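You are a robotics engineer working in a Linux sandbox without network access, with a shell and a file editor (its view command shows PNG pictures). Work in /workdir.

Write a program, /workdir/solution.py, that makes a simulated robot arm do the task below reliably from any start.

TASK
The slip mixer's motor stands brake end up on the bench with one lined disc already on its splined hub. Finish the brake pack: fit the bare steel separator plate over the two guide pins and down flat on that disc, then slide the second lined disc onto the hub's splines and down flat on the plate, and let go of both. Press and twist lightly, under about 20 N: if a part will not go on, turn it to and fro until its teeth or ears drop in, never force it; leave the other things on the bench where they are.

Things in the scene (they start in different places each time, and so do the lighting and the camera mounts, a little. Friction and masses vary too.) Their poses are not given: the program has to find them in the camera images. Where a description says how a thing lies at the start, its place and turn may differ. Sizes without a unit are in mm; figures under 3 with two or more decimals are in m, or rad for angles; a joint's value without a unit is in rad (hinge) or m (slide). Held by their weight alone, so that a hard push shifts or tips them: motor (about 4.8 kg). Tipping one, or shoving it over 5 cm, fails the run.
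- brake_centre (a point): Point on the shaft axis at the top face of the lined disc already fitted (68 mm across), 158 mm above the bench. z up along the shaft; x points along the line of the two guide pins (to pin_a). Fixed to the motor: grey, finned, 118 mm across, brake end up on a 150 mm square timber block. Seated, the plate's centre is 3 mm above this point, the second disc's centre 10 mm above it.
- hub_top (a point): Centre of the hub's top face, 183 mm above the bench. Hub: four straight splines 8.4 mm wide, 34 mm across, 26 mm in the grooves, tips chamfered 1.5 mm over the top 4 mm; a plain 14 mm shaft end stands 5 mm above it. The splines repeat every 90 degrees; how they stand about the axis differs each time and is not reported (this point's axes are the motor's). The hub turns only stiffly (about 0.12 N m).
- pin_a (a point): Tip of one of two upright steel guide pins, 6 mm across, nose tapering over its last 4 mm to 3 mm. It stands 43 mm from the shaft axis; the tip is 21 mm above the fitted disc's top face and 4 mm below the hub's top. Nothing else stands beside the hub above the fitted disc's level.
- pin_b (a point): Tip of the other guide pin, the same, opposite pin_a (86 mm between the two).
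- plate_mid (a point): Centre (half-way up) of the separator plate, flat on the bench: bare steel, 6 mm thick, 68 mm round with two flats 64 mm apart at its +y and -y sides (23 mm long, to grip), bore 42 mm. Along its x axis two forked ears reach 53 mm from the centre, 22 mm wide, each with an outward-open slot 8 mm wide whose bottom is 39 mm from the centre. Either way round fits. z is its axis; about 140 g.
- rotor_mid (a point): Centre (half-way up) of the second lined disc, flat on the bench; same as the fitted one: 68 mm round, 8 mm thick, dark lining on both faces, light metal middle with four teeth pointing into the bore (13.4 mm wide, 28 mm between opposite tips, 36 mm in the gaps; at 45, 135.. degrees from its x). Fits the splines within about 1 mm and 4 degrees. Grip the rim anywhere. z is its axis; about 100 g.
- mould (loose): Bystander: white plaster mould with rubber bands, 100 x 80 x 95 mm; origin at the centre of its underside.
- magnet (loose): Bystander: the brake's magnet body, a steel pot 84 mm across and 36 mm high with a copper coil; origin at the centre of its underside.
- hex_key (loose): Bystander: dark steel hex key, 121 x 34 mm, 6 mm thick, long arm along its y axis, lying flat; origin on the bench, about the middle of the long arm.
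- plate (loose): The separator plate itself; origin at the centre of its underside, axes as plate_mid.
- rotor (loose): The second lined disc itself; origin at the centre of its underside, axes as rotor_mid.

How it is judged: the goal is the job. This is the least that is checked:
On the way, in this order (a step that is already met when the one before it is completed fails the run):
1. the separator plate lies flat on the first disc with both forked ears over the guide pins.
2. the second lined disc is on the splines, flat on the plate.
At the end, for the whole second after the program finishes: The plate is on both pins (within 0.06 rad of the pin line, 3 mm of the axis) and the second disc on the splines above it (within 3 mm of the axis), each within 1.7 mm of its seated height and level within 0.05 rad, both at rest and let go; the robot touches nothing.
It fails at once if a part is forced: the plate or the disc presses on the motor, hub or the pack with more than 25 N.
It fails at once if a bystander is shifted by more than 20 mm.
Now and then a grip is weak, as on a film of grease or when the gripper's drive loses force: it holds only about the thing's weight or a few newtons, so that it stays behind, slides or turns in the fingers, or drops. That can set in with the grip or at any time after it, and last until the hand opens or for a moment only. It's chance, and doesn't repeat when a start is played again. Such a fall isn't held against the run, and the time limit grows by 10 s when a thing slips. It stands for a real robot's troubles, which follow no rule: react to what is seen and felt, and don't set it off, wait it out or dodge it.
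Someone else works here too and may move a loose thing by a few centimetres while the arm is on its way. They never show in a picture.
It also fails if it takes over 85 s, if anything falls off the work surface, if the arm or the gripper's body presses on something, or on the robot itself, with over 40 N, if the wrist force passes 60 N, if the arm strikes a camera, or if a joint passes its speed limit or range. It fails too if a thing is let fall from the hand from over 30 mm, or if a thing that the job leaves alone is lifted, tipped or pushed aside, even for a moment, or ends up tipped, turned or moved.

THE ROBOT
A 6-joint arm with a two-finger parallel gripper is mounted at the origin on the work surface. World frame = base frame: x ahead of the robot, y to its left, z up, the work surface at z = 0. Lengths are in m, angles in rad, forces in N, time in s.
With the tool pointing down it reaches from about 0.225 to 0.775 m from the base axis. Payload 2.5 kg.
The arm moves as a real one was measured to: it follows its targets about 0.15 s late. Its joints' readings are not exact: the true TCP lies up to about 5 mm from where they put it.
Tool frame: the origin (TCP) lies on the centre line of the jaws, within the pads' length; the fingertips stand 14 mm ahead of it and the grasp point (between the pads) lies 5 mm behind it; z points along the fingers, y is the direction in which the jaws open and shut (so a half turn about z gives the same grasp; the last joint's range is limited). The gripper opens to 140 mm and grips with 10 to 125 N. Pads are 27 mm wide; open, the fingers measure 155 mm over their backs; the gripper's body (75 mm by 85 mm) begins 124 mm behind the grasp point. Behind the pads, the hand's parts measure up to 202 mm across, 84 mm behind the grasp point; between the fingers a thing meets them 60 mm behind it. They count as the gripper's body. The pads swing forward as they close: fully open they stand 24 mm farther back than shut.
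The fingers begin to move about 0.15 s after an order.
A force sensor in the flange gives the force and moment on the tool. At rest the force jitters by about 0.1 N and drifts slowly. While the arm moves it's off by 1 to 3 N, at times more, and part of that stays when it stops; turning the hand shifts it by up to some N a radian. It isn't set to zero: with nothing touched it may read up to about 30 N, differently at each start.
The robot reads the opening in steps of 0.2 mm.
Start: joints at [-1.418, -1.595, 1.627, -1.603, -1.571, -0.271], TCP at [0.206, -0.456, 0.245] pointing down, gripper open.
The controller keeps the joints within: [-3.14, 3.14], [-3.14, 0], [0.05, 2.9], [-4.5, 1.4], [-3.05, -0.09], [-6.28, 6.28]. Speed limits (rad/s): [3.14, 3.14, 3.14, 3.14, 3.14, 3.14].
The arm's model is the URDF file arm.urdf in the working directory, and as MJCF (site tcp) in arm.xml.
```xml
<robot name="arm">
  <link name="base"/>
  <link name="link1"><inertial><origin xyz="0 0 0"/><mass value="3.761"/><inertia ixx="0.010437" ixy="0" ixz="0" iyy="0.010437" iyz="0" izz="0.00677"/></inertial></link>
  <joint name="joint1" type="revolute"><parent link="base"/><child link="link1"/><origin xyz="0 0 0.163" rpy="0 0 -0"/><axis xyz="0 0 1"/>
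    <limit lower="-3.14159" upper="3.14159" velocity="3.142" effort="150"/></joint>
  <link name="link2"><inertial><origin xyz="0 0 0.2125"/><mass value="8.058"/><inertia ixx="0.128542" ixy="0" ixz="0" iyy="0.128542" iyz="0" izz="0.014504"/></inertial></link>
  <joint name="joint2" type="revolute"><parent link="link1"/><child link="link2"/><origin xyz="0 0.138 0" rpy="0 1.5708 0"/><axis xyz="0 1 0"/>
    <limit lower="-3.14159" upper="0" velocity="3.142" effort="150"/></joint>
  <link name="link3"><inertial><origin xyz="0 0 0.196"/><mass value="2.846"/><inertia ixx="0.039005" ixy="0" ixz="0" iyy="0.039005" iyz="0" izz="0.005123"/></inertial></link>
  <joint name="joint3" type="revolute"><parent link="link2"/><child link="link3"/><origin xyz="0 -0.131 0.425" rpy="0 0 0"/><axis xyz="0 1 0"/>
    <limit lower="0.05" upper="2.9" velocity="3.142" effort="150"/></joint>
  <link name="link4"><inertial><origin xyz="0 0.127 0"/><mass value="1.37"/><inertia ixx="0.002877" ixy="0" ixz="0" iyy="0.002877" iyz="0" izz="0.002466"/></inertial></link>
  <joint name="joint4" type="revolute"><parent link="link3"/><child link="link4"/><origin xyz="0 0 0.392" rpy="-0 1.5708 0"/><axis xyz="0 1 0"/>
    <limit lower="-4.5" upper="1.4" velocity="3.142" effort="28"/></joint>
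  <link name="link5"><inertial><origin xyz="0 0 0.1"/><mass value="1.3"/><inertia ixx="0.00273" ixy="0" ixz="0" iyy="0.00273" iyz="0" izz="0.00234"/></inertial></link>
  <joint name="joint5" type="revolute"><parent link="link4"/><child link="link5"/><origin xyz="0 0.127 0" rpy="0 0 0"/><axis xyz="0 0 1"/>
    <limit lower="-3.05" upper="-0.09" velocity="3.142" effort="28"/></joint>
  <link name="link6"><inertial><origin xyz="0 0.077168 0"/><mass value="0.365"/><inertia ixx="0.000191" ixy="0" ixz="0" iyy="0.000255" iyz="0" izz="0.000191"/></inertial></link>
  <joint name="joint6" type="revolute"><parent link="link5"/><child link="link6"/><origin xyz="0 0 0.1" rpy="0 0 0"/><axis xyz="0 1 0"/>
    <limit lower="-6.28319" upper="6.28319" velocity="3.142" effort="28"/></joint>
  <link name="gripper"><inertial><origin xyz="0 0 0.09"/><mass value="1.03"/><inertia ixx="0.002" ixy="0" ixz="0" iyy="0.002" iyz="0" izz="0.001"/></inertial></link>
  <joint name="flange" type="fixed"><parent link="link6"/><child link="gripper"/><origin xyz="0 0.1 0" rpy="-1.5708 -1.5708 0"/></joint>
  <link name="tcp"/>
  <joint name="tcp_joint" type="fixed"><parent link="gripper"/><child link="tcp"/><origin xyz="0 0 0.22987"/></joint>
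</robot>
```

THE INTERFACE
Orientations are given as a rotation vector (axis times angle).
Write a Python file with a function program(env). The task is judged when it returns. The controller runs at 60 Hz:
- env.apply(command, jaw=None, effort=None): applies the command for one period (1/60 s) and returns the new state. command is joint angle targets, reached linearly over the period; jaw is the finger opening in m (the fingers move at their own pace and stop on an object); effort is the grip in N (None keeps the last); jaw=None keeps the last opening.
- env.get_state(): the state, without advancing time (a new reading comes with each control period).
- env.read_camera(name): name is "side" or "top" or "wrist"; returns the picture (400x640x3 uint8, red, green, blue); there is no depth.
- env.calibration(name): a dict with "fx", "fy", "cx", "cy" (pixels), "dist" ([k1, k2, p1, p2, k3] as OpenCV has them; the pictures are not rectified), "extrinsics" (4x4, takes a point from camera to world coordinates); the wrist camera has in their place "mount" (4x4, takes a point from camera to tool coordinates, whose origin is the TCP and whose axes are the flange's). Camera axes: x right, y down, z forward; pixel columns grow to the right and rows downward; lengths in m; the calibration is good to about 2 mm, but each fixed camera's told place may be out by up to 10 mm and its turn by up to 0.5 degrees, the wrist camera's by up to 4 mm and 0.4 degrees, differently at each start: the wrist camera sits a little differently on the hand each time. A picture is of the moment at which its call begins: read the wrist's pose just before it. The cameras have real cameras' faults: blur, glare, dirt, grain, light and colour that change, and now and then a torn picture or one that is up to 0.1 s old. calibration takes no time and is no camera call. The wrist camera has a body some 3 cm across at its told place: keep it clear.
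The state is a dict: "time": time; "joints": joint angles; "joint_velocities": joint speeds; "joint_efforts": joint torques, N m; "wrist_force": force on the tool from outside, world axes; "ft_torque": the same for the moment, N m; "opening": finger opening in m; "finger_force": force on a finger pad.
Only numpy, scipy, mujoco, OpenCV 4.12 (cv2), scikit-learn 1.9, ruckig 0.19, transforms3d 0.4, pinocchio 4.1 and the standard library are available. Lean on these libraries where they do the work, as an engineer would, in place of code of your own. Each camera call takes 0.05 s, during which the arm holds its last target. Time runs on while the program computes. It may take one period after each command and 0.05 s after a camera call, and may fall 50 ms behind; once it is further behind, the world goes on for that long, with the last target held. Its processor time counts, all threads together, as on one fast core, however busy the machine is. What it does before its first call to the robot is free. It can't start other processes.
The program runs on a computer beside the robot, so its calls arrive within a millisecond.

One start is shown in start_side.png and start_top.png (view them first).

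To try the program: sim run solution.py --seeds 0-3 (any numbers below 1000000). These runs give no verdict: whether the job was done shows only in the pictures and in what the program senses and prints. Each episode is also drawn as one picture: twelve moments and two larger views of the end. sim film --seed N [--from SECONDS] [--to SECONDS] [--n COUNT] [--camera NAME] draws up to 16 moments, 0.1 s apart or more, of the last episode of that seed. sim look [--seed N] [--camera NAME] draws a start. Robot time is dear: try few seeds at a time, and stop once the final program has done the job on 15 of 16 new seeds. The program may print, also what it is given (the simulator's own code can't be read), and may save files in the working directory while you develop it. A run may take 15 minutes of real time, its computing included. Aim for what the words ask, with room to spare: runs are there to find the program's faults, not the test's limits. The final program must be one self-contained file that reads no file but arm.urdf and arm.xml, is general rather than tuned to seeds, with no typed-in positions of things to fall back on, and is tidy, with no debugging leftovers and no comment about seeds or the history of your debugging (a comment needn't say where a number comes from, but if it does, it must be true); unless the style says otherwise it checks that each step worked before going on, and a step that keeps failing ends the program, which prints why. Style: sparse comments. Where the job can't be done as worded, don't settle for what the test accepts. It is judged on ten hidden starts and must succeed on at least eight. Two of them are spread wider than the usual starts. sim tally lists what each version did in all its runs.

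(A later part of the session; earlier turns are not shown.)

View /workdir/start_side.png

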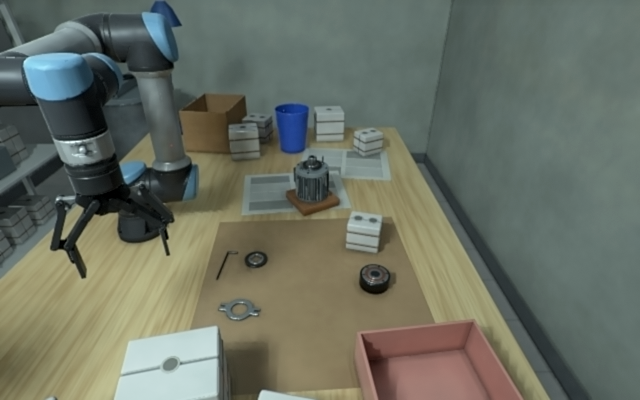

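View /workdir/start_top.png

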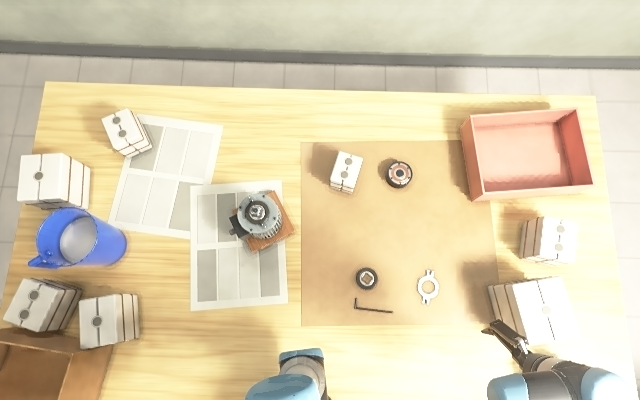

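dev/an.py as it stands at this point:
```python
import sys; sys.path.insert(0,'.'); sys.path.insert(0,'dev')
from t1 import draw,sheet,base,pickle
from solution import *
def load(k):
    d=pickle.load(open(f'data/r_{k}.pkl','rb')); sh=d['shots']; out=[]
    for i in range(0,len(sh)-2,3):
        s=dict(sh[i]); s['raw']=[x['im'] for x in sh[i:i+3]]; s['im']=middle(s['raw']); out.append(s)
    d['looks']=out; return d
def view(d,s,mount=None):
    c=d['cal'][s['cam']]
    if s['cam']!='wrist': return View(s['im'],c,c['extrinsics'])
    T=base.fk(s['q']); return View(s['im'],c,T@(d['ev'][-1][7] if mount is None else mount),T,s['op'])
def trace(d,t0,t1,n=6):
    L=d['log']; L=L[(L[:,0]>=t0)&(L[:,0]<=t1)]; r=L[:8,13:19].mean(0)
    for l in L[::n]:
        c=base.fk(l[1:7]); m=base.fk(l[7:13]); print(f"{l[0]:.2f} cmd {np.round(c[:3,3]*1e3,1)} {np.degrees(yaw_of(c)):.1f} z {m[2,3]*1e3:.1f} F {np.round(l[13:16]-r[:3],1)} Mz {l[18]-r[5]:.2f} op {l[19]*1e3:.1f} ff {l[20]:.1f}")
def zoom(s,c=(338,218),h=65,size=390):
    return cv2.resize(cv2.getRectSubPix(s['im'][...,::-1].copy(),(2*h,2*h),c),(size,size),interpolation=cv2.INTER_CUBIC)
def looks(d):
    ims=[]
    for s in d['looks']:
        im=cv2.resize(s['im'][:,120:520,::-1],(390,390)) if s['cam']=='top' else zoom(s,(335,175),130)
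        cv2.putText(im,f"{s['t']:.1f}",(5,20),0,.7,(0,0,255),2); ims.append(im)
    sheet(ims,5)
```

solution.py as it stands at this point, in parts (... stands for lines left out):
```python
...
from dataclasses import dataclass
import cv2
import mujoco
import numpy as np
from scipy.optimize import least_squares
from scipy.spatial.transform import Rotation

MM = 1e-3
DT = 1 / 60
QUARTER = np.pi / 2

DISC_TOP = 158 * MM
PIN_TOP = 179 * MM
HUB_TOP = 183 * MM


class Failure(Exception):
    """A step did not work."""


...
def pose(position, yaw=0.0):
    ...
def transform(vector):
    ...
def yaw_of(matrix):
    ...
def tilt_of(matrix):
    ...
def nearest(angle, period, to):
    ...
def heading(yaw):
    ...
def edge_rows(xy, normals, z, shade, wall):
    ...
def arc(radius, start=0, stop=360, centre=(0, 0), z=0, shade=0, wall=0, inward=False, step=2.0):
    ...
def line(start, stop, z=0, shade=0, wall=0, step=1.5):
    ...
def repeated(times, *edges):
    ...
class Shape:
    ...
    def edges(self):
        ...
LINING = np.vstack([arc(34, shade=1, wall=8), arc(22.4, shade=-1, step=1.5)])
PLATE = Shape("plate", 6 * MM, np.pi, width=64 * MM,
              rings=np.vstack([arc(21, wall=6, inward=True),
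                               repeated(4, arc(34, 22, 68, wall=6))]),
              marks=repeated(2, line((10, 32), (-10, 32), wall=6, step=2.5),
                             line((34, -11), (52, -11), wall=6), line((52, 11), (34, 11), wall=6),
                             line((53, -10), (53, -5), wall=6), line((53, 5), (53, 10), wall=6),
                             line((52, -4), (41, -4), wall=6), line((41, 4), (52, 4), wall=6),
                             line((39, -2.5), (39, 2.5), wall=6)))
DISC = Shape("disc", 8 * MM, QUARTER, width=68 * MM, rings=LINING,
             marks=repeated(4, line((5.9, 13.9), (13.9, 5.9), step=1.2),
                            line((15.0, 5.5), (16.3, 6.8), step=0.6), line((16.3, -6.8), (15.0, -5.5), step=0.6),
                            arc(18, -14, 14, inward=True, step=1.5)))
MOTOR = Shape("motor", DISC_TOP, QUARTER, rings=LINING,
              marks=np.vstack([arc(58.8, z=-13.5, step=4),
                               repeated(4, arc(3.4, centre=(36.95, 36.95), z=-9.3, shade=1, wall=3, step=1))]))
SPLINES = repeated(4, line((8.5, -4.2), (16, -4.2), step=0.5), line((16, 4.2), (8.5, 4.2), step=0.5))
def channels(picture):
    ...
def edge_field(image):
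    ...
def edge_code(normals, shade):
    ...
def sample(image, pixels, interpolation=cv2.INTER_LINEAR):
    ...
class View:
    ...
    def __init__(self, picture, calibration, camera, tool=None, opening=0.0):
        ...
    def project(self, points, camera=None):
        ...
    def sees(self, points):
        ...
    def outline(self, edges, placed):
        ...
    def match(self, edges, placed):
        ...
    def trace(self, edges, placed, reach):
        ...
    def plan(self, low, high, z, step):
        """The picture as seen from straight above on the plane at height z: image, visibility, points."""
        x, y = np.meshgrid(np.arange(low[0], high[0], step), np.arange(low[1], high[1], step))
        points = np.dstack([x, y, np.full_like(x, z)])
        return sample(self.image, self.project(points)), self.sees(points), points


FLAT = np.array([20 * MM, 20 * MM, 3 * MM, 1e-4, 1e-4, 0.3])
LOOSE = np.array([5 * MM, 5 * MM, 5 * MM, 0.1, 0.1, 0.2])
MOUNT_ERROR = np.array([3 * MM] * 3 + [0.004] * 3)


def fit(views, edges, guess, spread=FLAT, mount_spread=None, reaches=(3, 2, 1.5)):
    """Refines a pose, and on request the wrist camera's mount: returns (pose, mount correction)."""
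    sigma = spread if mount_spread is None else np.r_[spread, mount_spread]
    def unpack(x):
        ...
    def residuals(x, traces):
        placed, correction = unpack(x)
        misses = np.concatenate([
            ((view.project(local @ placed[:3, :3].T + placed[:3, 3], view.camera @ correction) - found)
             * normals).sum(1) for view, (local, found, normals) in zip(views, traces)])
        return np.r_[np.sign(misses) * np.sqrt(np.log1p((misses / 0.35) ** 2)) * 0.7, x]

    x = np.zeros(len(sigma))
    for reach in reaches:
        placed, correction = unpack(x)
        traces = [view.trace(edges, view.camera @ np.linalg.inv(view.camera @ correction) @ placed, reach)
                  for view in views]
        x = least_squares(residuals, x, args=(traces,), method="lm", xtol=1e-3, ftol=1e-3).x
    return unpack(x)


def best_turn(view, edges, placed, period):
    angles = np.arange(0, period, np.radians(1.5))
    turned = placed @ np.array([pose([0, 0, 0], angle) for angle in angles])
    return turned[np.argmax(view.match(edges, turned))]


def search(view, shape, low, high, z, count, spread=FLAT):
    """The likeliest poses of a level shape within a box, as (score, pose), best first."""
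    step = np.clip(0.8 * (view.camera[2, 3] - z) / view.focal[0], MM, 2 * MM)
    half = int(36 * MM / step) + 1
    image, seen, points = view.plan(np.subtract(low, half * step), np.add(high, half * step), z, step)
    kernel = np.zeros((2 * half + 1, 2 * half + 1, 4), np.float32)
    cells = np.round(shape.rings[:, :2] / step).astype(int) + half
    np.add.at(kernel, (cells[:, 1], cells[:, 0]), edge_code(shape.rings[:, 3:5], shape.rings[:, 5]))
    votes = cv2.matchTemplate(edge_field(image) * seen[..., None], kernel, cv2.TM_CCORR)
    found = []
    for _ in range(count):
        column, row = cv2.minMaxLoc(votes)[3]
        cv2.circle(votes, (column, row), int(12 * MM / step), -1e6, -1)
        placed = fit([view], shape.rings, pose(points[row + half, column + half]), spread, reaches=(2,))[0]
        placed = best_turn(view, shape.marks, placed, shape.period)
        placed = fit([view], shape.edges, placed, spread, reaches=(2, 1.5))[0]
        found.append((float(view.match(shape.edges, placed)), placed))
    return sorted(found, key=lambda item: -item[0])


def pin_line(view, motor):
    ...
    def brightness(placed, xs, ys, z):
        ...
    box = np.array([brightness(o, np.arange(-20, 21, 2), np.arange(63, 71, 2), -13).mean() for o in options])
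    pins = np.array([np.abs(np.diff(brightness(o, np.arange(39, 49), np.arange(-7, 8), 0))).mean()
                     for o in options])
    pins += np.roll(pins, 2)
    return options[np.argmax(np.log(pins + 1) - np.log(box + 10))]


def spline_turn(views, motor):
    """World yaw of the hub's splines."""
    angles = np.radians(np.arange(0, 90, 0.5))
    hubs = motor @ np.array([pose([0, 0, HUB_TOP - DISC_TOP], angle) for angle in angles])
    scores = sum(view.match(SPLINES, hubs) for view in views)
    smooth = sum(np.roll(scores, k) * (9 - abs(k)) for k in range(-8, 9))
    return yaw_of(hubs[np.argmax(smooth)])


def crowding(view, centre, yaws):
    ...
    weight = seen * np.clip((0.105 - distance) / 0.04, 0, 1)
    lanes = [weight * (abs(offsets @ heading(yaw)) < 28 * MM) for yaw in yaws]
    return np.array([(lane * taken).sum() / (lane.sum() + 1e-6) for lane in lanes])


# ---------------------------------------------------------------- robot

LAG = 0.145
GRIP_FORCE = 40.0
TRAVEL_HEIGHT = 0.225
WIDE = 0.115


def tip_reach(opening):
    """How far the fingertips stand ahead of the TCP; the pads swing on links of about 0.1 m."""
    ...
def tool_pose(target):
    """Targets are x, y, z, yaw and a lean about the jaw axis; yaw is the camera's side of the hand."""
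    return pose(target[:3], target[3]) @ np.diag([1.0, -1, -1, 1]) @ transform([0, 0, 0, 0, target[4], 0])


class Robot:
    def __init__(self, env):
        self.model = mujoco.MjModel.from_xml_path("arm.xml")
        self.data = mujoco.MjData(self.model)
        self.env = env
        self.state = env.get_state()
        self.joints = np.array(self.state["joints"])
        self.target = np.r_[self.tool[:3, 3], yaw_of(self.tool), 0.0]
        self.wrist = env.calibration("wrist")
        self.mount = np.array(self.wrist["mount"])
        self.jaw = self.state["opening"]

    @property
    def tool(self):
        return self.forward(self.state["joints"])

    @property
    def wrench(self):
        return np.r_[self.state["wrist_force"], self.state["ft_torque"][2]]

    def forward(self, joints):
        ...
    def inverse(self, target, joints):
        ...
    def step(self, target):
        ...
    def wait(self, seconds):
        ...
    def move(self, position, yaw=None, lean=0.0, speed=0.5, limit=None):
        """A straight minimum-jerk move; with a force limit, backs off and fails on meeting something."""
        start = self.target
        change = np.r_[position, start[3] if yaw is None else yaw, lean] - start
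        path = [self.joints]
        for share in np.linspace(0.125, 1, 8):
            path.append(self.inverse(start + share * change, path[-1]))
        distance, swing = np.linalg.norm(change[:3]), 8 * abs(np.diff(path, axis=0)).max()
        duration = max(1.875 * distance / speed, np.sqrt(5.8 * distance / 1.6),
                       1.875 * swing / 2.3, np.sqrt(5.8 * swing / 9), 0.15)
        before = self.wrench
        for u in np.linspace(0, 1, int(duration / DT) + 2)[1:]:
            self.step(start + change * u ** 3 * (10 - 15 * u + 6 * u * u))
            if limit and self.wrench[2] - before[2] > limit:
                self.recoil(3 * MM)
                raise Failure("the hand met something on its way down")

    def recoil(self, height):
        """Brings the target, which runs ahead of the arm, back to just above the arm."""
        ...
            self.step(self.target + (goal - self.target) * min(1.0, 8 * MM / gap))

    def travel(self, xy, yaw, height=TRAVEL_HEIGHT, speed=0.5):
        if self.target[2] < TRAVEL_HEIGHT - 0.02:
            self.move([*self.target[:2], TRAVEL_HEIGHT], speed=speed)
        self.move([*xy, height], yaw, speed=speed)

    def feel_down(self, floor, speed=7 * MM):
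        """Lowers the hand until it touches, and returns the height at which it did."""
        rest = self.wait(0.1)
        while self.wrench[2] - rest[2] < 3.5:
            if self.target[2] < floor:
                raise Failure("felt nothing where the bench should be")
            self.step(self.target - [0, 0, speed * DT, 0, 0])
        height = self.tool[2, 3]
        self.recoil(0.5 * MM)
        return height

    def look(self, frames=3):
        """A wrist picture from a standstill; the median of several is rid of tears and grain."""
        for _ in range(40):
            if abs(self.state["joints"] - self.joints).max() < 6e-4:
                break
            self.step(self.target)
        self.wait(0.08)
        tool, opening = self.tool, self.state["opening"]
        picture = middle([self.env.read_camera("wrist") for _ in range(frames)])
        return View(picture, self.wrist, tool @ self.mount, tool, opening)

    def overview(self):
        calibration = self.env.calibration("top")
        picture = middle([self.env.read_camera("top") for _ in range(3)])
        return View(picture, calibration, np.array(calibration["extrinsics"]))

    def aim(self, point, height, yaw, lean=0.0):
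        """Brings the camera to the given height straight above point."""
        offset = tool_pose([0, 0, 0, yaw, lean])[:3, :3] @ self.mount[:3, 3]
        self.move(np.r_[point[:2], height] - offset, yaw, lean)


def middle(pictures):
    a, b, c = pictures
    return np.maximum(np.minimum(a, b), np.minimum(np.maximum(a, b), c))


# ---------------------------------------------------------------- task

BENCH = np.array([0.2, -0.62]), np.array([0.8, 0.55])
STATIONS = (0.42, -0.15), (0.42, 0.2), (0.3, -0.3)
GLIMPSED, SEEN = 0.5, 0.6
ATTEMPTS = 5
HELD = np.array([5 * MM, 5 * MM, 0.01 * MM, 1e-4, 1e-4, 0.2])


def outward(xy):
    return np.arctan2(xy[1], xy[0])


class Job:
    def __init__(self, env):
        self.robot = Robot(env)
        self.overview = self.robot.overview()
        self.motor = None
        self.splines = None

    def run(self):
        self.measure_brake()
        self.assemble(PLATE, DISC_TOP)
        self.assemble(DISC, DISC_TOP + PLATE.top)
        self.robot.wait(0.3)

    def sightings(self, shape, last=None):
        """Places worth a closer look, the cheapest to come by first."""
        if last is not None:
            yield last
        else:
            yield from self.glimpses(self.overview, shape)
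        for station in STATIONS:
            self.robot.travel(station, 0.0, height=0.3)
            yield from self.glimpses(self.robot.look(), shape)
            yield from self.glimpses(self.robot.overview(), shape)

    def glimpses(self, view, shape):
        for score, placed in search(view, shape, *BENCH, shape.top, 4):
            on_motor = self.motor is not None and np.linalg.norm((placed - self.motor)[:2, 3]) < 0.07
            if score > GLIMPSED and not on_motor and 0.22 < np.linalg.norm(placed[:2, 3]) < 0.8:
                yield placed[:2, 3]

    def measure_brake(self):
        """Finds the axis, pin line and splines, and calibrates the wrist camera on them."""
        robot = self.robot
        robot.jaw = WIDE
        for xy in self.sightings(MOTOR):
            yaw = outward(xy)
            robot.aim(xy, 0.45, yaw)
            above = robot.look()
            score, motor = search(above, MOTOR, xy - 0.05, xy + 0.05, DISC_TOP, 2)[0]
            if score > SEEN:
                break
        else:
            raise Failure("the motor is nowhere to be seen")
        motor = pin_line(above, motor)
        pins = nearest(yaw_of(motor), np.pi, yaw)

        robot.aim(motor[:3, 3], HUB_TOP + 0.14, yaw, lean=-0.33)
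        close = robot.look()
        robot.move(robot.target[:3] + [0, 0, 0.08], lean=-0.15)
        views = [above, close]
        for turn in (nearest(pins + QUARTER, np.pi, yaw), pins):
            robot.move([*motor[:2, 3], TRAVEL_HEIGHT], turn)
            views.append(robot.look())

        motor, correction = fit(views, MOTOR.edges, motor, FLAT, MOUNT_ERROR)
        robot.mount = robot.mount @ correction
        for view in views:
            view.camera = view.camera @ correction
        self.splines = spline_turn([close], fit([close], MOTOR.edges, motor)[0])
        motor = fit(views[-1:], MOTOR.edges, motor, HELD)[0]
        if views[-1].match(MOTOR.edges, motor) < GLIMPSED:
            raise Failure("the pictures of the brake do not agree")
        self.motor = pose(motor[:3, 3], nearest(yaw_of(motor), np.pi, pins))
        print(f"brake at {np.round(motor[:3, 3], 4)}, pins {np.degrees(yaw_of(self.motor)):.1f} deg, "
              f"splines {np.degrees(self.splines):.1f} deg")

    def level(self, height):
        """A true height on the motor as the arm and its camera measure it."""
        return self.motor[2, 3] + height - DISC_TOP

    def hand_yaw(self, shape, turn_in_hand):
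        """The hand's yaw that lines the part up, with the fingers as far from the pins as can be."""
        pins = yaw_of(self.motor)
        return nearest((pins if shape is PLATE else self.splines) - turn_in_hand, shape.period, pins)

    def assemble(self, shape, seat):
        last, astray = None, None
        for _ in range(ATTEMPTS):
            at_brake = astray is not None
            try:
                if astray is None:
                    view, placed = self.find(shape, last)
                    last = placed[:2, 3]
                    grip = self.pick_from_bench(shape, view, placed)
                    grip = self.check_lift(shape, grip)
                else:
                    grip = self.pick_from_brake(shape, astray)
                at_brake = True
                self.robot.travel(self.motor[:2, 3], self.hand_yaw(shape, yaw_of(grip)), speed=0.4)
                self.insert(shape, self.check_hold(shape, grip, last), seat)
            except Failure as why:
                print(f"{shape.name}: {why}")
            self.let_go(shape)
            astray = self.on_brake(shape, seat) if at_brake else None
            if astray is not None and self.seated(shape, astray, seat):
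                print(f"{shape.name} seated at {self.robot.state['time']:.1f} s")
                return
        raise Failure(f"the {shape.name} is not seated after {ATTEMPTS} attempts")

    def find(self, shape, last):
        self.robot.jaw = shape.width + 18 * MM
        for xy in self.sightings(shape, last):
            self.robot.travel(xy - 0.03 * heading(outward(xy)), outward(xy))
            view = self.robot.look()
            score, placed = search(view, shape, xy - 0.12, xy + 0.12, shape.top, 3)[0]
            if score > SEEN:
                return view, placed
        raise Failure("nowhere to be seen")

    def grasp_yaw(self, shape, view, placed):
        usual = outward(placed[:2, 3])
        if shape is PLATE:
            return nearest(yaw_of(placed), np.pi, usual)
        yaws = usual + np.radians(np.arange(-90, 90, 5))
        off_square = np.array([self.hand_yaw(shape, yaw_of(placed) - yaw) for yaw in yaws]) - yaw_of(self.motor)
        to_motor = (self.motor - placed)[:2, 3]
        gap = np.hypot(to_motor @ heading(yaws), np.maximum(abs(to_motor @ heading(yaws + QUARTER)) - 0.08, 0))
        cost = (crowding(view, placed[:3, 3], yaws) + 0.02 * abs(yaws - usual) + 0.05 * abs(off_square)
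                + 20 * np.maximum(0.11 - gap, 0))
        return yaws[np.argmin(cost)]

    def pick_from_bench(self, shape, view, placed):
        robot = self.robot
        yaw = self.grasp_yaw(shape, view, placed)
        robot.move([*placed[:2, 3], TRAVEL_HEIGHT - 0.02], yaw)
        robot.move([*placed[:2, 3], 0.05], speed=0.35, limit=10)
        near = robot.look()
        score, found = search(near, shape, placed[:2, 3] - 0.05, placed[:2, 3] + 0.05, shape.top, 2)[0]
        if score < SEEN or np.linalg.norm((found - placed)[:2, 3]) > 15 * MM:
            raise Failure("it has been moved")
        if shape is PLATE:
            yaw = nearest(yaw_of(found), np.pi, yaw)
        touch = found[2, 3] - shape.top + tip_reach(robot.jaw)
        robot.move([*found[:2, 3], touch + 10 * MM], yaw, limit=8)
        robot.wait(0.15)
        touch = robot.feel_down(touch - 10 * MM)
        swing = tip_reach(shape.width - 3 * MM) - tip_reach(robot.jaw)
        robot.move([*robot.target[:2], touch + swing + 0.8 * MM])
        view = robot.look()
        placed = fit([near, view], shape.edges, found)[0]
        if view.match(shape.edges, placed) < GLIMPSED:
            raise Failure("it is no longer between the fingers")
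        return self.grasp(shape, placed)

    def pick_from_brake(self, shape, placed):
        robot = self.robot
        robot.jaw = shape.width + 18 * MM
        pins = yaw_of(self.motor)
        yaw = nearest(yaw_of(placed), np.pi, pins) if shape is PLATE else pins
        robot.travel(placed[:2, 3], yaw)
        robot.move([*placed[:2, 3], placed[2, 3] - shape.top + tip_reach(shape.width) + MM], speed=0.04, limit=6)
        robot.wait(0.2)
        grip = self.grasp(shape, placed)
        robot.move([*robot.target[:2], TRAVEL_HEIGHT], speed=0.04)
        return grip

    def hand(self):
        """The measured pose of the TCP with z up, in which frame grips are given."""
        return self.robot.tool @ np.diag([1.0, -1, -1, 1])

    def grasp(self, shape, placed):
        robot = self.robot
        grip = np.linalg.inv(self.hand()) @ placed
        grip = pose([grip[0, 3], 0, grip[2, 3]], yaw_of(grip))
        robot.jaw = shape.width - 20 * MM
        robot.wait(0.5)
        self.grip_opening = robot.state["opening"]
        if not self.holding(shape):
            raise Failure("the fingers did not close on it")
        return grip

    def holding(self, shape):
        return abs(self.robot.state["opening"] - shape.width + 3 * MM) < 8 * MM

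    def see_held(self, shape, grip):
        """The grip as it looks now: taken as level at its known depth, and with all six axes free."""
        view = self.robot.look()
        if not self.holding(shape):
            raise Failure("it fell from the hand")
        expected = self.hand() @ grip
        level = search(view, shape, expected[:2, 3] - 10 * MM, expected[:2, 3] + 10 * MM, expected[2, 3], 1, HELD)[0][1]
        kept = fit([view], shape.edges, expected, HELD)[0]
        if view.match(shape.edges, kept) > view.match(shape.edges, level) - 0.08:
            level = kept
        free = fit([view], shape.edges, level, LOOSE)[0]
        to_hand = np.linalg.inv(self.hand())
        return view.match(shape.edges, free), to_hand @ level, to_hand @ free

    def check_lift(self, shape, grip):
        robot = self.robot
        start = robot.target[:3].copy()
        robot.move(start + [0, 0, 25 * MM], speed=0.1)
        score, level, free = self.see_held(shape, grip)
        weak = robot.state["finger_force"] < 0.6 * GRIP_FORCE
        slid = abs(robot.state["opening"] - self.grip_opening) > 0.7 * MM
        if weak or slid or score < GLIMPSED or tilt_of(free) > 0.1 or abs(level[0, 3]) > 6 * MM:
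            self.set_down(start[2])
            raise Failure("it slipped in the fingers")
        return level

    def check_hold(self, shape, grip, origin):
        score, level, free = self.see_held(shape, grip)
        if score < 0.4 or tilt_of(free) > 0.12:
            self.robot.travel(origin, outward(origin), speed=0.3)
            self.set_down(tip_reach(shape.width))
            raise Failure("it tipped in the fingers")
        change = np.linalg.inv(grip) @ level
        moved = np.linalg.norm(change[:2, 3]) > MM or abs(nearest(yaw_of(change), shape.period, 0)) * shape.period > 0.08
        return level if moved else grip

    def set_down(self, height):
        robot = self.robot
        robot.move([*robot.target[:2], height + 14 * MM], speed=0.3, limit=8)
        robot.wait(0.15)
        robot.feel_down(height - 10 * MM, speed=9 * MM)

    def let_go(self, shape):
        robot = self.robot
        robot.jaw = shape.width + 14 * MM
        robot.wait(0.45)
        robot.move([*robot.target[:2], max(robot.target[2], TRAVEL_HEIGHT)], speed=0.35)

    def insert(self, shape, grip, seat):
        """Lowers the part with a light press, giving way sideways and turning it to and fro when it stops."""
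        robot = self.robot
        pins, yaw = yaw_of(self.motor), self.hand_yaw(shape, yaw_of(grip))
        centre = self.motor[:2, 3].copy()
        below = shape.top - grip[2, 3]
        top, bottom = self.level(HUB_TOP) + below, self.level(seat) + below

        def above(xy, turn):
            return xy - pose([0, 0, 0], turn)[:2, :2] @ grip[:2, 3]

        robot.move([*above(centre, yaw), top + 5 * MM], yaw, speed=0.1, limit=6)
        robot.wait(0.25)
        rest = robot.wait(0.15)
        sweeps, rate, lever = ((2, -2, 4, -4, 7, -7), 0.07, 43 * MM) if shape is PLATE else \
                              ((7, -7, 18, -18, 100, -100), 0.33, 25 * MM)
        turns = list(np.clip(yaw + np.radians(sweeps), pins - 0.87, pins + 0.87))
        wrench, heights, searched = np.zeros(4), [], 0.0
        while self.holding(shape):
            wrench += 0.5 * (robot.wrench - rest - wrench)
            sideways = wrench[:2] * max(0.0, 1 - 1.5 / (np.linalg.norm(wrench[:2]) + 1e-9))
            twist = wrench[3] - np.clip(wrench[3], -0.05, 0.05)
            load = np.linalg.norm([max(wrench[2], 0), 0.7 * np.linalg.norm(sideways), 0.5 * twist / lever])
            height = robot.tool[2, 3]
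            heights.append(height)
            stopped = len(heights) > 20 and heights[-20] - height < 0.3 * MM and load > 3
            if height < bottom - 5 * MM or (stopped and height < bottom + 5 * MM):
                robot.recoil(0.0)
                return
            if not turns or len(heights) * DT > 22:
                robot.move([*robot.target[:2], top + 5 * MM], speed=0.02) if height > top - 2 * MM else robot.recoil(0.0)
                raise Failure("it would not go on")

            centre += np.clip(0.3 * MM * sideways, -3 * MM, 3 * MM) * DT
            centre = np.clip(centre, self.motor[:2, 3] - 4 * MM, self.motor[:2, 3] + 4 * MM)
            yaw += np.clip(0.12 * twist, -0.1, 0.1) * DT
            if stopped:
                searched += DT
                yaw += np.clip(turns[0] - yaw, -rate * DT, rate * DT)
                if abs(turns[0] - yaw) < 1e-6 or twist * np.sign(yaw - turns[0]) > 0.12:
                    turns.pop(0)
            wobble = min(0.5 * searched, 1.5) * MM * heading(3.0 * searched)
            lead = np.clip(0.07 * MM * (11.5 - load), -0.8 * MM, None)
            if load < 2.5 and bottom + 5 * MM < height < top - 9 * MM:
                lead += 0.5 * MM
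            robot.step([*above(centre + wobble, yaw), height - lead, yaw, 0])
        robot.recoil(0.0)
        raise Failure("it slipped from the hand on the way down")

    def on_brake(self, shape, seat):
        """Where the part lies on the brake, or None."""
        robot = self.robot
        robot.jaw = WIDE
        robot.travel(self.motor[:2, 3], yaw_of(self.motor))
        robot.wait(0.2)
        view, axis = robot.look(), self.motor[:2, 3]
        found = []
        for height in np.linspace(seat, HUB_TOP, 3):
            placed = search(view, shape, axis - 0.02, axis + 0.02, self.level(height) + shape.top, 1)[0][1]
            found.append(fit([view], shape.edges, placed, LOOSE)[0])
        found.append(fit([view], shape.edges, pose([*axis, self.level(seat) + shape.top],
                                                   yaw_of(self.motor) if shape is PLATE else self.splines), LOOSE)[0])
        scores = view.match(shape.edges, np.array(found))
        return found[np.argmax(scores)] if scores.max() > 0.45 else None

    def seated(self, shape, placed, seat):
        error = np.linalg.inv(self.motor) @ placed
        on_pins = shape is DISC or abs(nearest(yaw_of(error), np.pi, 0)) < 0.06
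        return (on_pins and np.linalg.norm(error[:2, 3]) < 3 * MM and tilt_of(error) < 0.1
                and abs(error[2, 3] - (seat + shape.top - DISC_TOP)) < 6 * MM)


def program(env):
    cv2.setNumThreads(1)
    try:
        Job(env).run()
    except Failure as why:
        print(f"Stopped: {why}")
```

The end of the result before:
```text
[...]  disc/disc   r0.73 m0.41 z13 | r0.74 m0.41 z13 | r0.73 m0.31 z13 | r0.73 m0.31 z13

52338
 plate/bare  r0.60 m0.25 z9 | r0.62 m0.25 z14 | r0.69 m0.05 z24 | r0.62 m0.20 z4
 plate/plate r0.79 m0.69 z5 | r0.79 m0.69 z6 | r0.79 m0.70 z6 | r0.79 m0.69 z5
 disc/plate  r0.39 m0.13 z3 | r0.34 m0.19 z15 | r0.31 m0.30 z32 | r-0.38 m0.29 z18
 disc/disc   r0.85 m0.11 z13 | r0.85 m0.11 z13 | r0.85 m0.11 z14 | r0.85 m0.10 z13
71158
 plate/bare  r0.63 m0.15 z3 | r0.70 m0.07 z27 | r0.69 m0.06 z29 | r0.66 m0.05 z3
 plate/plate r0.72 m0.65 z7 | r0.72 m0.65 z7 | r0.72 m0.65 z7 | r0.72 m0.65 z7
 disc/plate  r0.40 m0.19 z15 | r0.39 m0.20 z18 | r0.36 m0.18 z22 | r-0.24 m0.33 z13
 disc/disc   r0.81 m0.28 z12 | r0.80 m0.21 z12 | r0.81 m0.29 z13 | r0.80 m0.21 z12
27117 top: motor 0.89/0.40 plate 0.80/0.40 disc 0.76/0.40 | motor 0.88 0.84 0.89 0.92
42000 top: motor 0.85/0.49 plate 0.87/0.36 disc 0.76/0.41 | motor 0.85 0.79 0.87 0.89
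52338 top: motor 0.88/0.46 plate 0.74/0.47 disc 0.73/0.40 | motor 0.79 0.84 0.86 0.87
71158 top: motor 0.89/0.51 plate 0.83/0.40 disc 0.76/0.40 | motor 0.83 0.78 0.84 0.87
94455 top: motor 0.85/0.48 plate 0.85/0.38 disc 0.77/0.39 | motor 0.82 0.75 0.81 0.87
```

```bash
cd /workdir; python - <<'E'
s=open('solution.py').read()
def rep(a,b):
    global s
    assert s.count(a)==1,(s.count(a),a); s=s.replace(a,b)
rep('''def spline_turn(views, motor):''','''def spline_turn(view, motor):''')
rep("    scores = sum(view.match(SPLINES, hubs) for view in views)\n","    scores = view.match(SPLINES, hubs)\n")
rep('''def best_turn(view, edges, placed, period):
    angles = np.arange(0, period, np.radians(1.5))
    turned = placed @ np.array([pose([0, 0, 0], angle) for angle in angles])
    return turned[np.argmax(view.match(edges, turned))]


def search(view, shape, low, high, z, count, spread=FLAT):
    """The likeliest poses of a level shape within a box, as (score, pose), best first."""
''','''def search(view, shape, low, high, z, count, spread=FLAT, yaws=None):
    """The likeliest poses of a level shape within a box, as (score, pose), best first."""
    yaws = np.arange(0, shape.period, 0.025) if yaws is None else yaws
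''')
rep('''        placed = best_turn(view, shape.marks, placed, shape.period)
        placed = fit([view], shape.edges, placed, spread, reaches=(2, 1.5))[0]
''','''        turned = np.array([pose(placed[:3, 3], yaw) for yaw in yaws])
        placed = fit([view], shape.edges, turned[np.argmax(view.match(shape.marks, turned))], spread,
                     reaches=(2, 1.5))[0]
''')
rep('''FLAT = np.array([20 * MM, 20 * MM, 3 * MM, 1e-4, 1e-4, 0.3])
LOOSE''','''# How far a fit may stray from its guess in x, y, z, roll, pitch and yaw.
FLAT = np.array([20 * MM, 20 * MM, 3 * MM, 1e-4, 1e-4, 0.3])
AT_HEIGHT = np.array([5 * MM, 5 * MM, 0.01 * MM, 1e-4, 1e-4, 0.2])
LOOSE''')
rep("view.trace(edges, view.camera @ np.linalg.inv(view.camera @ correction) @ placed, reach)","view.trace(edges, view.camera @ np.linalg.inv(view.camera @ correction) @ placed, reach)")
rep('''            if limit and self.wrench[2] - before[2] > limit:
                self.recoil(3 * MM)
                raise Failure("the hand met something on its way down")

    def recoil(self, height):
        """Brings the target, which runs ahead of the arm, back to just above the arm."""''','''            if limit and (before[2] - self.wrench[2]) * np.sign(change[2]) > limit:
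                self.recoil(-np.sign(change[2]) * MM)
                raise Failure("the hand met something on its way")

    def recoil(self, height):
        """Brings the target, which runs ahead of the arm, back to the arm and height above it."""''')
rep('''    def feel_down(self, floor, speed=7 * MM):
        """Lowers the hand until it touches, and returns the height at which it did."""
        rest = self.wait(0.1)
        while self.wrench[2] - rest[2] < 3.5:
            if self.target[2] < floor:
                raise Failure("felt nothing where the bench should be")
            self.step(self.target - [0, 0, speed * DT, 0, 0])
''','''    def feel_down(self, floor, empty):
        """Lowers the hand until it touches, and returns the height at which it did."""
        self.wait(0.15)
        rest = self.wait(0.1)
        while not (self.wrench[2] - rest[2] > 5 or (empty and self.state["finger_force"] > 0.8)):
            if self.target[2] < floor:
                raise Failure("felt nothing where the bench should be")
            self.step(self.target - [0, 0, 7 * MM * DT, 0, 0])
''')
rep('''    def look(self, frames=3):
        """A wrist picture from a standstill; the median of several is rid of tears and grain."""''','''    def picture(self, camera):
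        """The median of three frames, which is rid of tears and some grain."""
        a, b, c = (self.env.read_camera(camera) for _ in range(3))
        return np.maximum(np.minimum(a, b), np.minimum(np.maximum(a, b), c))

    def look(self):
        """A wrist view, taken once the arm stands still.""" ''' .rstrip())
rep('''        picture = middle([self.env.read_camera("wrist") for _ in range(frames)])
        return View(picture, self.wrist,''','''        return View(self.picture("wrist"), self.wrist,''')
rep('''        picture = middle([self.env.read_camera("top") for _ in range(3)])
        return View(picture, calibration,''','''        return View(self.picture("top"), calibration,''')
rep('''def middle(pictures):
    a, b, c = pictures
    return np.maximum(np.minimum(a, b), np.minimum(np.maximum(a, b), c))


''','')
rep('''    @property
    def wrench(self):
''','''    @property
    def hand(self):
        """The TCP's pose with z up; grips are poses in this frame."""
        return self.tool @ FLIP

    @property
    def wrench(self):
        """Force, and the moment about the vertical."""
''')
rep("@ np.diag([1.0, -1, -1, 1]) @ transform([0, 0, 0, 0, target[4], 0])","@ FLIP @ transform([0, 0, 0, 0, target[4], 0])")
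rep("LAG = 0.145\n","FLIP = np.diag([1.0, -1, -1, 1])\n")
s=s[:s.index("# ---------------------------------------------------------------- task")]
s+='''# ---------------------------------------------------------------- task

WORK_AREA = np.array([0.15, -0.62]), np.array([0.8, 0.55])
VIEWPOINTS = (0.42, -0.15), (0.42, 0.2), (0.3, -0.3)
GLIMPSED, SEEN = 0.5, 0.56
ATTEMPTS = 5


def outward(xy):
    return np.arctan2(xy[1], xy[0])


def glimpses(view, shape):
    for score, placed in search(view, shape, *WORK_AREA, shape.top, 4):
        if score > GLIMPSED and 0.22 < np.linalg.norm(placed[:2, 3]) < 0.8:
            yield placed[:2, 3]


def sightings(robot, shape, hints):
    """Places worth a closer look: the hints, then whatever a tour of the bench turns up."""
    yield from hints
    for viewpoint in VIEWPOINTS:
        robot.travel(viewpoint, 0.0, height=0.3)
        yield from glimpses(robot.look(), shape)
        yield from glimpses(robot.overview(), shape)


@dataclass
class Brake:
    pose: np.ndarray      # centre of the fitted disc's top face, x along the pin line
    splines: float        # world yaw

    @property
    def axis(self):
        return self.pose[:2, 3]

    @property
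    def pins(self):
        return yaw_of(self.pose)

    def level(self, height):
        """A true height on the motor as the arm and its camera measure it."""
        return self.pose[2, 3] + height - DISC_TOP


def measure_brake(robot, overview):
    """Finds the axis, the pin line and the splines, and calibrates the wrist camera on the way."""
    robot.jaw = WIDE
    for xy in sightings(robot, MOTOR, glimpses(overview, MOTOR)):
        yaw = outward(xy)
        robot.aim(xy, 0.45, yaw)
        above = robot.look()
        score, motor = search(above, MOTOR, xy - 0.05, xy + 0.05, DISC_TOP, 2)[0]
        if score > SEEN:
            break
    else:
        raise Failure("the motor is nowhere to be seen")
    motor = pin_line(above, motor)
    pins = nearest(yaw_of(motor), np.pi, yaw)

    # Leaning the fingers away lets the camera come close enough to resolve the splines.
    robot.aim(motor[:3, 3], HUB_TOP + 0.14, yaw, lean=-0.33)
    close = robot.look()
    splines = spline_turn(close, fit([close], MOTOR.edges, motor, reaches=(6, 3, 1.5))[0])
    robot.move(robot.target[:3] + [0, 0, 0.08], lean=-0.15)
    views = [above, close]
    for turn in (nearest(pins + QUARTER, np.pi, yaw), pins):
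        robot.move([*motor[:2, 3], TRAVEL_HEIGHT], turn)
        views.append(robot.look())

    motor, correction = fit(views, MOTOR.edges, motor, FLAT, MOUNT_ERROR, reaches=(6, 4, 2, 1.5))
    robot.mount = robot.mount @ correction
    final = views[-1]
    final.camera = final.tool @ robot.mount
    motor = fit([final], MOTOR.edges, motor, AT_HEIGHT)[0]
    if final.match(MOTOR.edges, motor) < GLIMPSED:
        raise Failure("the pictures of the brake do not agree")
    return Brake(pose(motor[:3, 3], nearest(yaw_of(motor), np.pi, pins)), splines)


class Fitting:
    """Gets one part from the bench onto the brake, its underside at the true height `seat`."""

    def __init__(self, robot, brake, shape, seat):
        self.robot, self.brake, self.shape, self.seat = robot, brake, shape, seat
        self.home = None          # the arm's target at the first grasp: a clear place to put the part back
        self.carrying = False
        self.grip_opening = 0.0

    def run(self, overview):
        robot, shape = self.robot, self.shape
        hints, astray = glimpses(overview, shape), None
        for _ in range(ATTEMPTS):
            at_brake, felt_home = astray is not None, False
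            try:
                grip = self.pick_from_brake(astray) if at_brake else self.pick_from_bench(hints)
                at_brake = True
                robot.travel(self.brake.axis, self.hand_yaw(yaw_of(grip)), speed=0.4)
                felt_home = self.insert(self.check_hold(grip))
            except Failure as why:
                print(f"{shape.name}: {why}")
                if self.carrying and self.holding():
                    self.put_back()
                    at_brake = False
            self.let_go()
            hints, astray = [robot.target[:2]], None
            if at_brake:
                view, astray = self.look_on_brake()
                if felt_home if astray is None else self.seated(astray):
                    print(f"{shape.name} seated at {robot.state['time']:.1f} s")
                    return
                hints = glimpses(view, shape)
        raise Failure(f"the {shape.name} is not seated after {ATTEMPTS} attempts")

    def hand_yaw(self, turn_in_hand):
        """The hand's yaw that lines the part up, with the fingers as far from the pins as can be."""
        wanted = self.brake.pins if self.shape is PLATE else self.brake.splines
        return nearest(wanted - turn_in_hand, self.shape.period, self.brake.pins)

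    def holding(self):
        return abs(self.robot.state["opening"] - self.shape.width + 3 * MM) < 8 * MM

    def grip_intact(self):
        state = self.robot.state
        return state["finger_force"] > 0.6 * GRIP_FORCE and abs(state["opening"] - self.grip_opening) < 0.7 * MM

    def find(self, hints):
        robot, shape = self.robot, self.shape
        for xy in sightings(robot, shape, hints):
            if np.linalg.norm(xy - self.brake.axis) < 0.07:
                continue
            robot.travel(xy - 0.03 * heading(outward(xy)), outward(xy))
            view = robot.look()
            score, placed = search(view, shape, xy - 0.12, xy + 0.12, shape.top, 3)[0]
            if score > SEEN:
                return view, placed
        raise Failure("nowhere to be seen")

    def grasp_yaw(self, view, placed):
        usual = outward(placed[:2, 3])
        if self.shape is PLATE:
            return nearest(yaw_of(placed), np.pi, usual)
        yaws = usual + np.radians(np.arange(-90, 90, 5))
        off_square = self.hand_yaw(yaw_of(placed) - yaws) - self.brake.pins
        to_motor = self.brake.axis - placed[:2, 3]
        gap = np.hypot(to_motor @ heading(yaws), np.maximum(abs(to_motor @ heading(yaws + QUARTER)) - 0.08, 0))
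        cost = (crowding(view, placed[:3, 3], yaws) + 0.02 * abs(yaws - usual) + 0.05 * abs(off_square)
                + 20 * np.maximum(0.11 - gap, 0))
        return yaws[np.argmin(cost)]

    def pick_from_bench(self, hints):
        robot, shape = self.robot, self.shape
        robot.jaw = shape.width + 18 * MM
        view, placed = self.find(hints)
        xy, yaw = placed[:2, 3], self.grasp_yaw(view, placed)
        robot.move([*xy, TRAVEL_HEIGHT - 0.02], yaw)
        robot.move([*xy, 0.055], speed=0.35, limit=10)
        near = robot.look()
        score, placed = search(near, shape, xy - 0.05, xy + 0.05, shape.top, 2)[0]
        if score < GLIMPSED or np.linalg.norm(placed[:2, 3] - xy) > 15 * MM:
            raise Failure("it has been moved")
        if shape is PLATE:
            yaw = nearest(yaw_of(placed), np.pi, yaw)

        # The part is thinner than the arm's height error, so the fingertips feel for the bench.
        expected = placed[2, 3] - shape.top + tip_reach(robot.jaw)
        robot.move([*placed[:2, 3], expected + 10 * MM], yaw, speed=0.12, limit=8)
        touch = robot.feel_down(expected - 12 * MM, empty=True)
        swing = tip_reach(shape.width - 3 * MM) - tip_reach(robot.jaw)
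        robot.move([*robot.target[:2], touch + swing + 0.6 * MM])
        view = robot.look()
        placed = fit([near, view], shape.edges, placed)[0]
        if view.match(shape.edges, placed) < 0.45:
            raise Failure("it is no longer between the fingers")
        grip = self.grasp(placed)
        if self.home is None:
            self.home = robot.target.copy()

        self.carrying = True
        robot.move(robot.target[:3] + [0, 0, 25 * MM], speed=0.1)
        grip = self.see_held(grip)
        if not self.grip_intact():
            raise Failure("it slipped in the fingers")
        return grip

    def pick_from_brake(self, placed):
        robot, shape, pins = self.robot, self.shape, self.brake.pins
        robot.jaw = shape.width + 14 * MM
        robot.travel(placed[:2, 3], nearest(yaw_of(placed), np.pi, pins) if shape is PLATE else pins)
        height = placed[2, 3] - shape.top + tip_reach(shape.width) + 1.5 * MM
        robot.move([*placed[:2, 3], height], speed=0.035, limit=6)
        robot.wait(0.25)
        grip = self.grasp(placed)
        robot.move([*robot.target[:2], self.brake.level(HUB_TOP) + 25 * MM], speed=0.025, limit=10)
        self.carrying = True
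        # With the hub behind it, the disc's teeth cannot be told from the splines.
        robot.move([*(robot.target[:2] - 0.07 * heading(robot.target[3])), TRAVEL_HEIGHT])
        return self.see_held(grip, turn=shape.period / 2)

    def grasp(self, placed):
        robot = self.robot
        grip = np.linalg.inv(robot.hand) @ placed
        robot.jaw = self.shape.width - 20 * MM
        robot.wait(0.5)
        self.grip_opening = robot.state["opening"]
        if not self.holding():
            raise Failure("the fingers did not close on it")
        return pose([grip[0, 3], 0, grip[2, 3]], yaw_of(grip))

    def see_held(self, grip, turn=0.2):
        """Measures the grip anew, its depth taken as known; fails if the part is gone or askew."""
        view, shape = self.robot.look(), self.shape
        if not self.holding():
            raise Failure("it fell from the hand")
        expected = self.robot.hand @ grip
        level = search(view, shape, expected[:2, 3] - 12 * MM, expected[:2, 3] + 12 * MM, expected[2, 3], 1,
                       AT_HEIGHT, yaw_of(expected) + np.arange(-turn, turn, 0.02))[0][1]
        kept = fit([view], shape.edges, expected, AT_HEIGHT)[0]
        if turn < 0.3 and view.match(shape.edges, kept) > view.match(shape.edges, level) - 0.08:
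            level = kept
        free = fit([view], shape.edges, level, LOOSE)[0]
        grip = np.linalg.inv(self.robot.hand) @ level
        if view.match(shape.edges, free) < 0.35 or tilt_of(free) > 0.13 or abs(grip[0, 3]) > 8 * MM:
            raise Failure("it hangs askew in the fingers")
        return grip

    def check_hold(self, grip):
        """The bench is the plainer background, so the first measurement stands unless the part has shifted."""
        now = self.see_held(grip)
        change = np.linalg.inv(grip) @ now
        turned = abs(nearest(yaw_of(change), self.shape.period, 0)) > (0.025 if self.shape is PLATE else 0.06)
        return now if turned or np.linalg.norm(change[:2, 3]) > MM else grip

    def put_back(self):
        robot, home = self.robot, self.home
        if np.linalg.norm(robot.target[:2] - home[:2]) > 15 * MM:
            robot.travel(home[:2], home[3], speed=0.4)
        try:
            if robot.target[2] > home[2] + 35 * MM:
                robot.move([*robot.target[:2], home[2] + 30 * MM], speed=0.35, limit=10)
            robot.move([*robot.target[:2], home[2] + 6 * MM], speed=0.04, limit=5)
            robot.feel_down(home[2] - 10 * MM, empty=False)
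        except Failure as why:
            print(f"{self.shape.name}: putting it back, {why}")

    def let_go(self):
        robot = self.robot
        self.carrying = False
        robot.jaw = self.shape.width + 14 * MM
        robot.wait(0.45)
        robot.move([*robot.target[:2], max(robot.target[2], TRAVEL_HEIGHT)], speed=0.35)

    def insert(self, grip):
        """Lowers the part with a light press, giving way sideways and turning it to and fro where it stops.

        Returns whether it was felt to land at its seat in a sound grip.
        """
        robot, brake, shape = self.robot, self.brake, self.shape
        centre, yaw = brake.axis.copy(), self.hand_yaw(yaw_of(grip))
        top, bottom = (brake.level(height) + shape.top - grip[2, 3] for height in (HUB_TOP, self.seat))
        if shape is PLATE:
            sweeps, rate, lever = (2, -2, 4, -4, 7, -7), 0.07, 43 * MM
        else:
            sweeps, rate, lever = (7, -7, 18, -18, 100, -100), 0.33, 25 * MM
        clear_of_pins = brake.pins - 0.87, brake.pins + 0.87
        turns = list(np.clip(yaw + np.radians(sweeps), *clear_of_pins))

        def hand_over(xy, turn):
            return xy - pose([0, 0, 0], turn)[:2, :2] @ grip[:2, 3]

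        robot.move([*hand_over(centre, yaw), top + 6 * MM], yaw, speed=0.1, limit=6)
        robot.wait(0.25)
        rest = robot.wait(0.15)
        wrench, heights, searched, jammed = np.zeros(4), [], 0.0, 0.0
        while self.holding():
            wrench += 0.5 * (robot.wrench - rest - wrench)
            sideways = wrench[:2] * max(0.0, 1 - 1.5 / (np.linalg.norm(wrench[:2]) + 1e-9))
            twist = wrench[3] - np.clip(wrench[3], -0.05, 0.05)
            load = np.linalg.norm([max(wrench[2], 0), 0.7 * np.linalg.norm(sideways), 0.5 * twist / lever])
            height = robot.tool[2, 3]
            heights.append(height)
            stopped = len(heights) > 20 and heights[-20] - height < 0.3 * MM and load > 3
            engaged = height < top - 10 * MM
            landed = stopped and height < bottom + 3.5 * MM
            given_up = not turns or jammed > 1.5 or len(heights) * DT > 22
            if landed or height < bottom - 5 * MM or (engaged and given_up):
                robot.recoil(0.0)
                return landed and self.grip_intact()
            if given_up:
                self.carrying = False
                robot.move([*robot.target[:2], top + 10 * MM], speed=0.025, limit=10)
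                self.carrying = True
                raise Failure("it would not go on")

            centre += np.clip(0.3 * MM * sideways, -3 * MM, 3 * MM) * DT
            centre = np.clip(centre, brake.axis - 4 * MM, brake.axis + 4 * MM)
            yaw += np.clip(0.12 * twist, -0.1, 0.1) * DT
            if stopped:
                searched += DT * (not engaged)
                jammed += DT * engaged
                yaw += np.clip(turns[0] - yaw, -rate * DT, rate * DT)
                if abs(turns[0] - yaw) < 1e-6 or twist * np.sign(yaw - turns[0]) > 0.12:
                    turns.pop(0)
            wobble = min(0.5 * searched, 1.5) * MM * heading(3.0 * searched)
            # The target's lead over the arm sets the speed in the air and the press in contact.
            lead = max(0.07 * MM * (11.5 - load), -0.8 * MM)
            if engaged and load < 2.5 and height > bottom + 6 * MM:
                lead += 0.5 * MM
            robot.step([*hand_over(centre + wobble, yaw), height - lead, yaw, 0])
        robot.recoil(0.0)
        raise Failure("it slipped from the hand on the way down")

    def look_on_brake(self):
        """A view from above the brake, and the part's pose if it lies there."""
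        robot, brake, shape = self.robot, self.brake, self.shape
        robot.jaw = WIDE
        robot.travel(brake.axis, brake.pins)
        robot.wait(0.15)
        view = robot.look()
        guesses = [pose([*brake.axis, brake.level(self.seat) + shape.top], brake.pins + self.hand_yaw(0) - brake.pins)]
        for height in np.linspace(self.seat, HUB_TOP, 3):
            z = brake.level(height) + shape.top
            guesses.append(search(view, shape, brake.axis - 0.025, brake.axis + 0.025, z, 2)[0][1])
        found = np.array([fit([view], shape.edges, guess, LOOSE)[0] for guess in guesses])
        # Only the plate's ears and the disc's dark lining differ from what is there without them.
        telltale, enough = (shape.marks, 0.42) if shape is PLATE else (shape.rings, 0.58)
        scores = view.match(telltale, found)
        scores[0] += 0.03
        return view, (found[np.argmax(scores)] if scores.max() > enough else None)

    def seated(self, placed):
        error = np.linalg.inv(self.brake.pose) @ placed
        on_pins = self.shape is DISC or abs(nearest(yaw_of(error), np.pi, 0)) < 0.06
        return (on_pins and np.linalg.norm(error[:2, 3]) < 3 * MM and tilt_of(error) < 0.12
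                and abs(error[2, 3] - (self.seat + self.shape.top - DISC_TOP)) < 5 * MM)


def program(env):
    cv2.setNumThreads(1)
    robot = Robot(env)
    try:
        overview = robot.overview()
        brake = measure_brake(robot, overview)
        Fitting(robot, brake, PLATE, DISC_TOP).run(overview)
        Fitting(robot, brake, DISC, DISC_TOP + PLATE.top).run(overview)
    except Failure as why:
        print(f"Stopped: {why}")
'''
s=s.replace("brake.pins + self.hand_yaw(0) - brake.pins","self.hand_yaw(0)").replace("PIN_TOP = 179 * MM\n","")
open('solution.py','w').write(s)

r=open('dev/rec.py').read()
r=r[:r.index("def program(env):")]+'''def program(env):
    global measure_brake
    e=_Env(env); e.phase=('','',0); mb=measure_brake
    def mb2(robot,ov):
        b=mb(robot,ov); e.ev.append(('measure_brake',0,robot.state['time'],'','',b.pose.copy(),b.splines,robot.mount)); print('  brake',_desc(b.pose),round(np.degrees(b.splines),1))
        if '_bias' in globals(): _bias(b)
        return b
    measure_brake=mb2
    def wrap(n):
        f=getattr(Fitting,n)
        def g(self,*a,**k):
            t0=self.robot.state['time']; e.phase=(n,self.shape.name,t0); r=None; e.fit=self
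            try:
                r=f(self,*a,**k); return r
            finally:
                e.ev.append((n,t0,self.robot.state['time'],self.shape.name,_desc(r),self.brake.pose,self.brake.splines,self.robot.mount))
                x=''
                if n=='insert':
                    L=np.array([l for l in e.log if l[0]>t0+1.1]); 
                    if len(L)>8:
                        F=L[:,13:16]-L[:6,13:16].mean(0); nF=np.linalg.norm(F,axis=1); g0=a[0]
                        x=f" Fmax {nF.max():.1f} before-seat {nF[:-35].max() if len(nF)>35 else 0:.1f} Mz {abs(L[:,18]-L[:6,18].mean()).max():.2f} stop-err {(self.robot.tool[2,3]-self.brake.level(self.seat)-self.shape.top+g0[2,3])*1e3:.1f} minff {L[:,20].min():.0f}"
                if n in _SHOW: print(f"  [{t0:.1f}-{self.robot.state['time']:.1f}] {n} {_desc(r)}{x}")
                e.phase=('after '+n,e.phase[1],self.robot.state['time'])
        setattr(Fitting,n,g)
    for n in _WRAP: wrap(n)
    try: _program(e)
    finally:
        key=int(abs(e.cal['top']['extrinsics'][0,3])*1e7)%100000
        print('rec',key); pickle.dump(dict(cal=e.cal,log=np.array(e.log),shots=e.shots,ev=e.ev),open(f'data/r_{key}.pkl','wb'))
_SHOW=('find','pick_from_bench','pick_from_brake','check_hold','insert','look_on_brake','put_back')
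_WRAP=_SHOW+('let_go','grasp_yaw','see_held')
'''
open('dev/rec.py','w').write(r)
E
sed -i "s/s\['im'\]=middle(s\['raw'\])/s['im']=np.median(s['raw'],0).astype(np.uint8)/" dev/an.py
cat > dev/bias.py <<'E'
def _bias(b):
    b.pose=b.pose@pose([1.3e-3,-1.3e-3,0],np.radians(2.0)); b.splines+=np.radians(15)
E
cat solution.py dev/rec.py dev/bias.py > dev/run_bias.py; sim run dev/run_bias.py --seeds 1
```

```text
seed 1: ran (62.35 s, 1.45 s of it while the program computed)
  peaks (forces smoothed over 0.04 s; joint_speed as a share of its limit): {'wrist_N': 9.94, 'joint_speed': 0.7}
  printed:
      brake [565.5 332.5 159.7] y31.2 t0.0 103.8
      [9.2-11.2] find  | [518.7  11.3   6.4] y176.8 t0.0
      [9.2-17.1] pick_from_bench [ 0.2 -0.3 -8.2] y179.9 t0.0
      [19.7-20.0] check_hold [ 0.2 -0.3 -8.2] y179.9 t0.0
      [20.0-26.4] insert True Fmax 8.3 before-seat 6.3 Mz 0.20 stop-err -1.2 minff 40
      [27.3-27.8] look_on_brake  | [565.4 332.4 164. ] y32.2 t1.3
    plate seated at 27.8 s
      [27.8-31.1] find  | [ 471.6 -314.6    6. ] y39.8 t0.0
      [27.8-37.0] pick_from_bench [ 0.2 -0.3 -5.5] y83.5 t0.0
      [41.1-41.4] check_hold [ 0.2 -0.3 -5.5] y83.5 t0.0
      [41.4-59.0] insert True Fmax 9.3 before-seat 9.3 Mz 0.13 stop-err -1.0 minff 41
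      [59.8-60.7] look_on_brake  | [565.3 332.6 173.1] y34.0 t2.4
    disc seated at 60.7 s
    rec 2586
seed 1 drawn, picture: /workdir/pics/film_9_1.png
1 run
```

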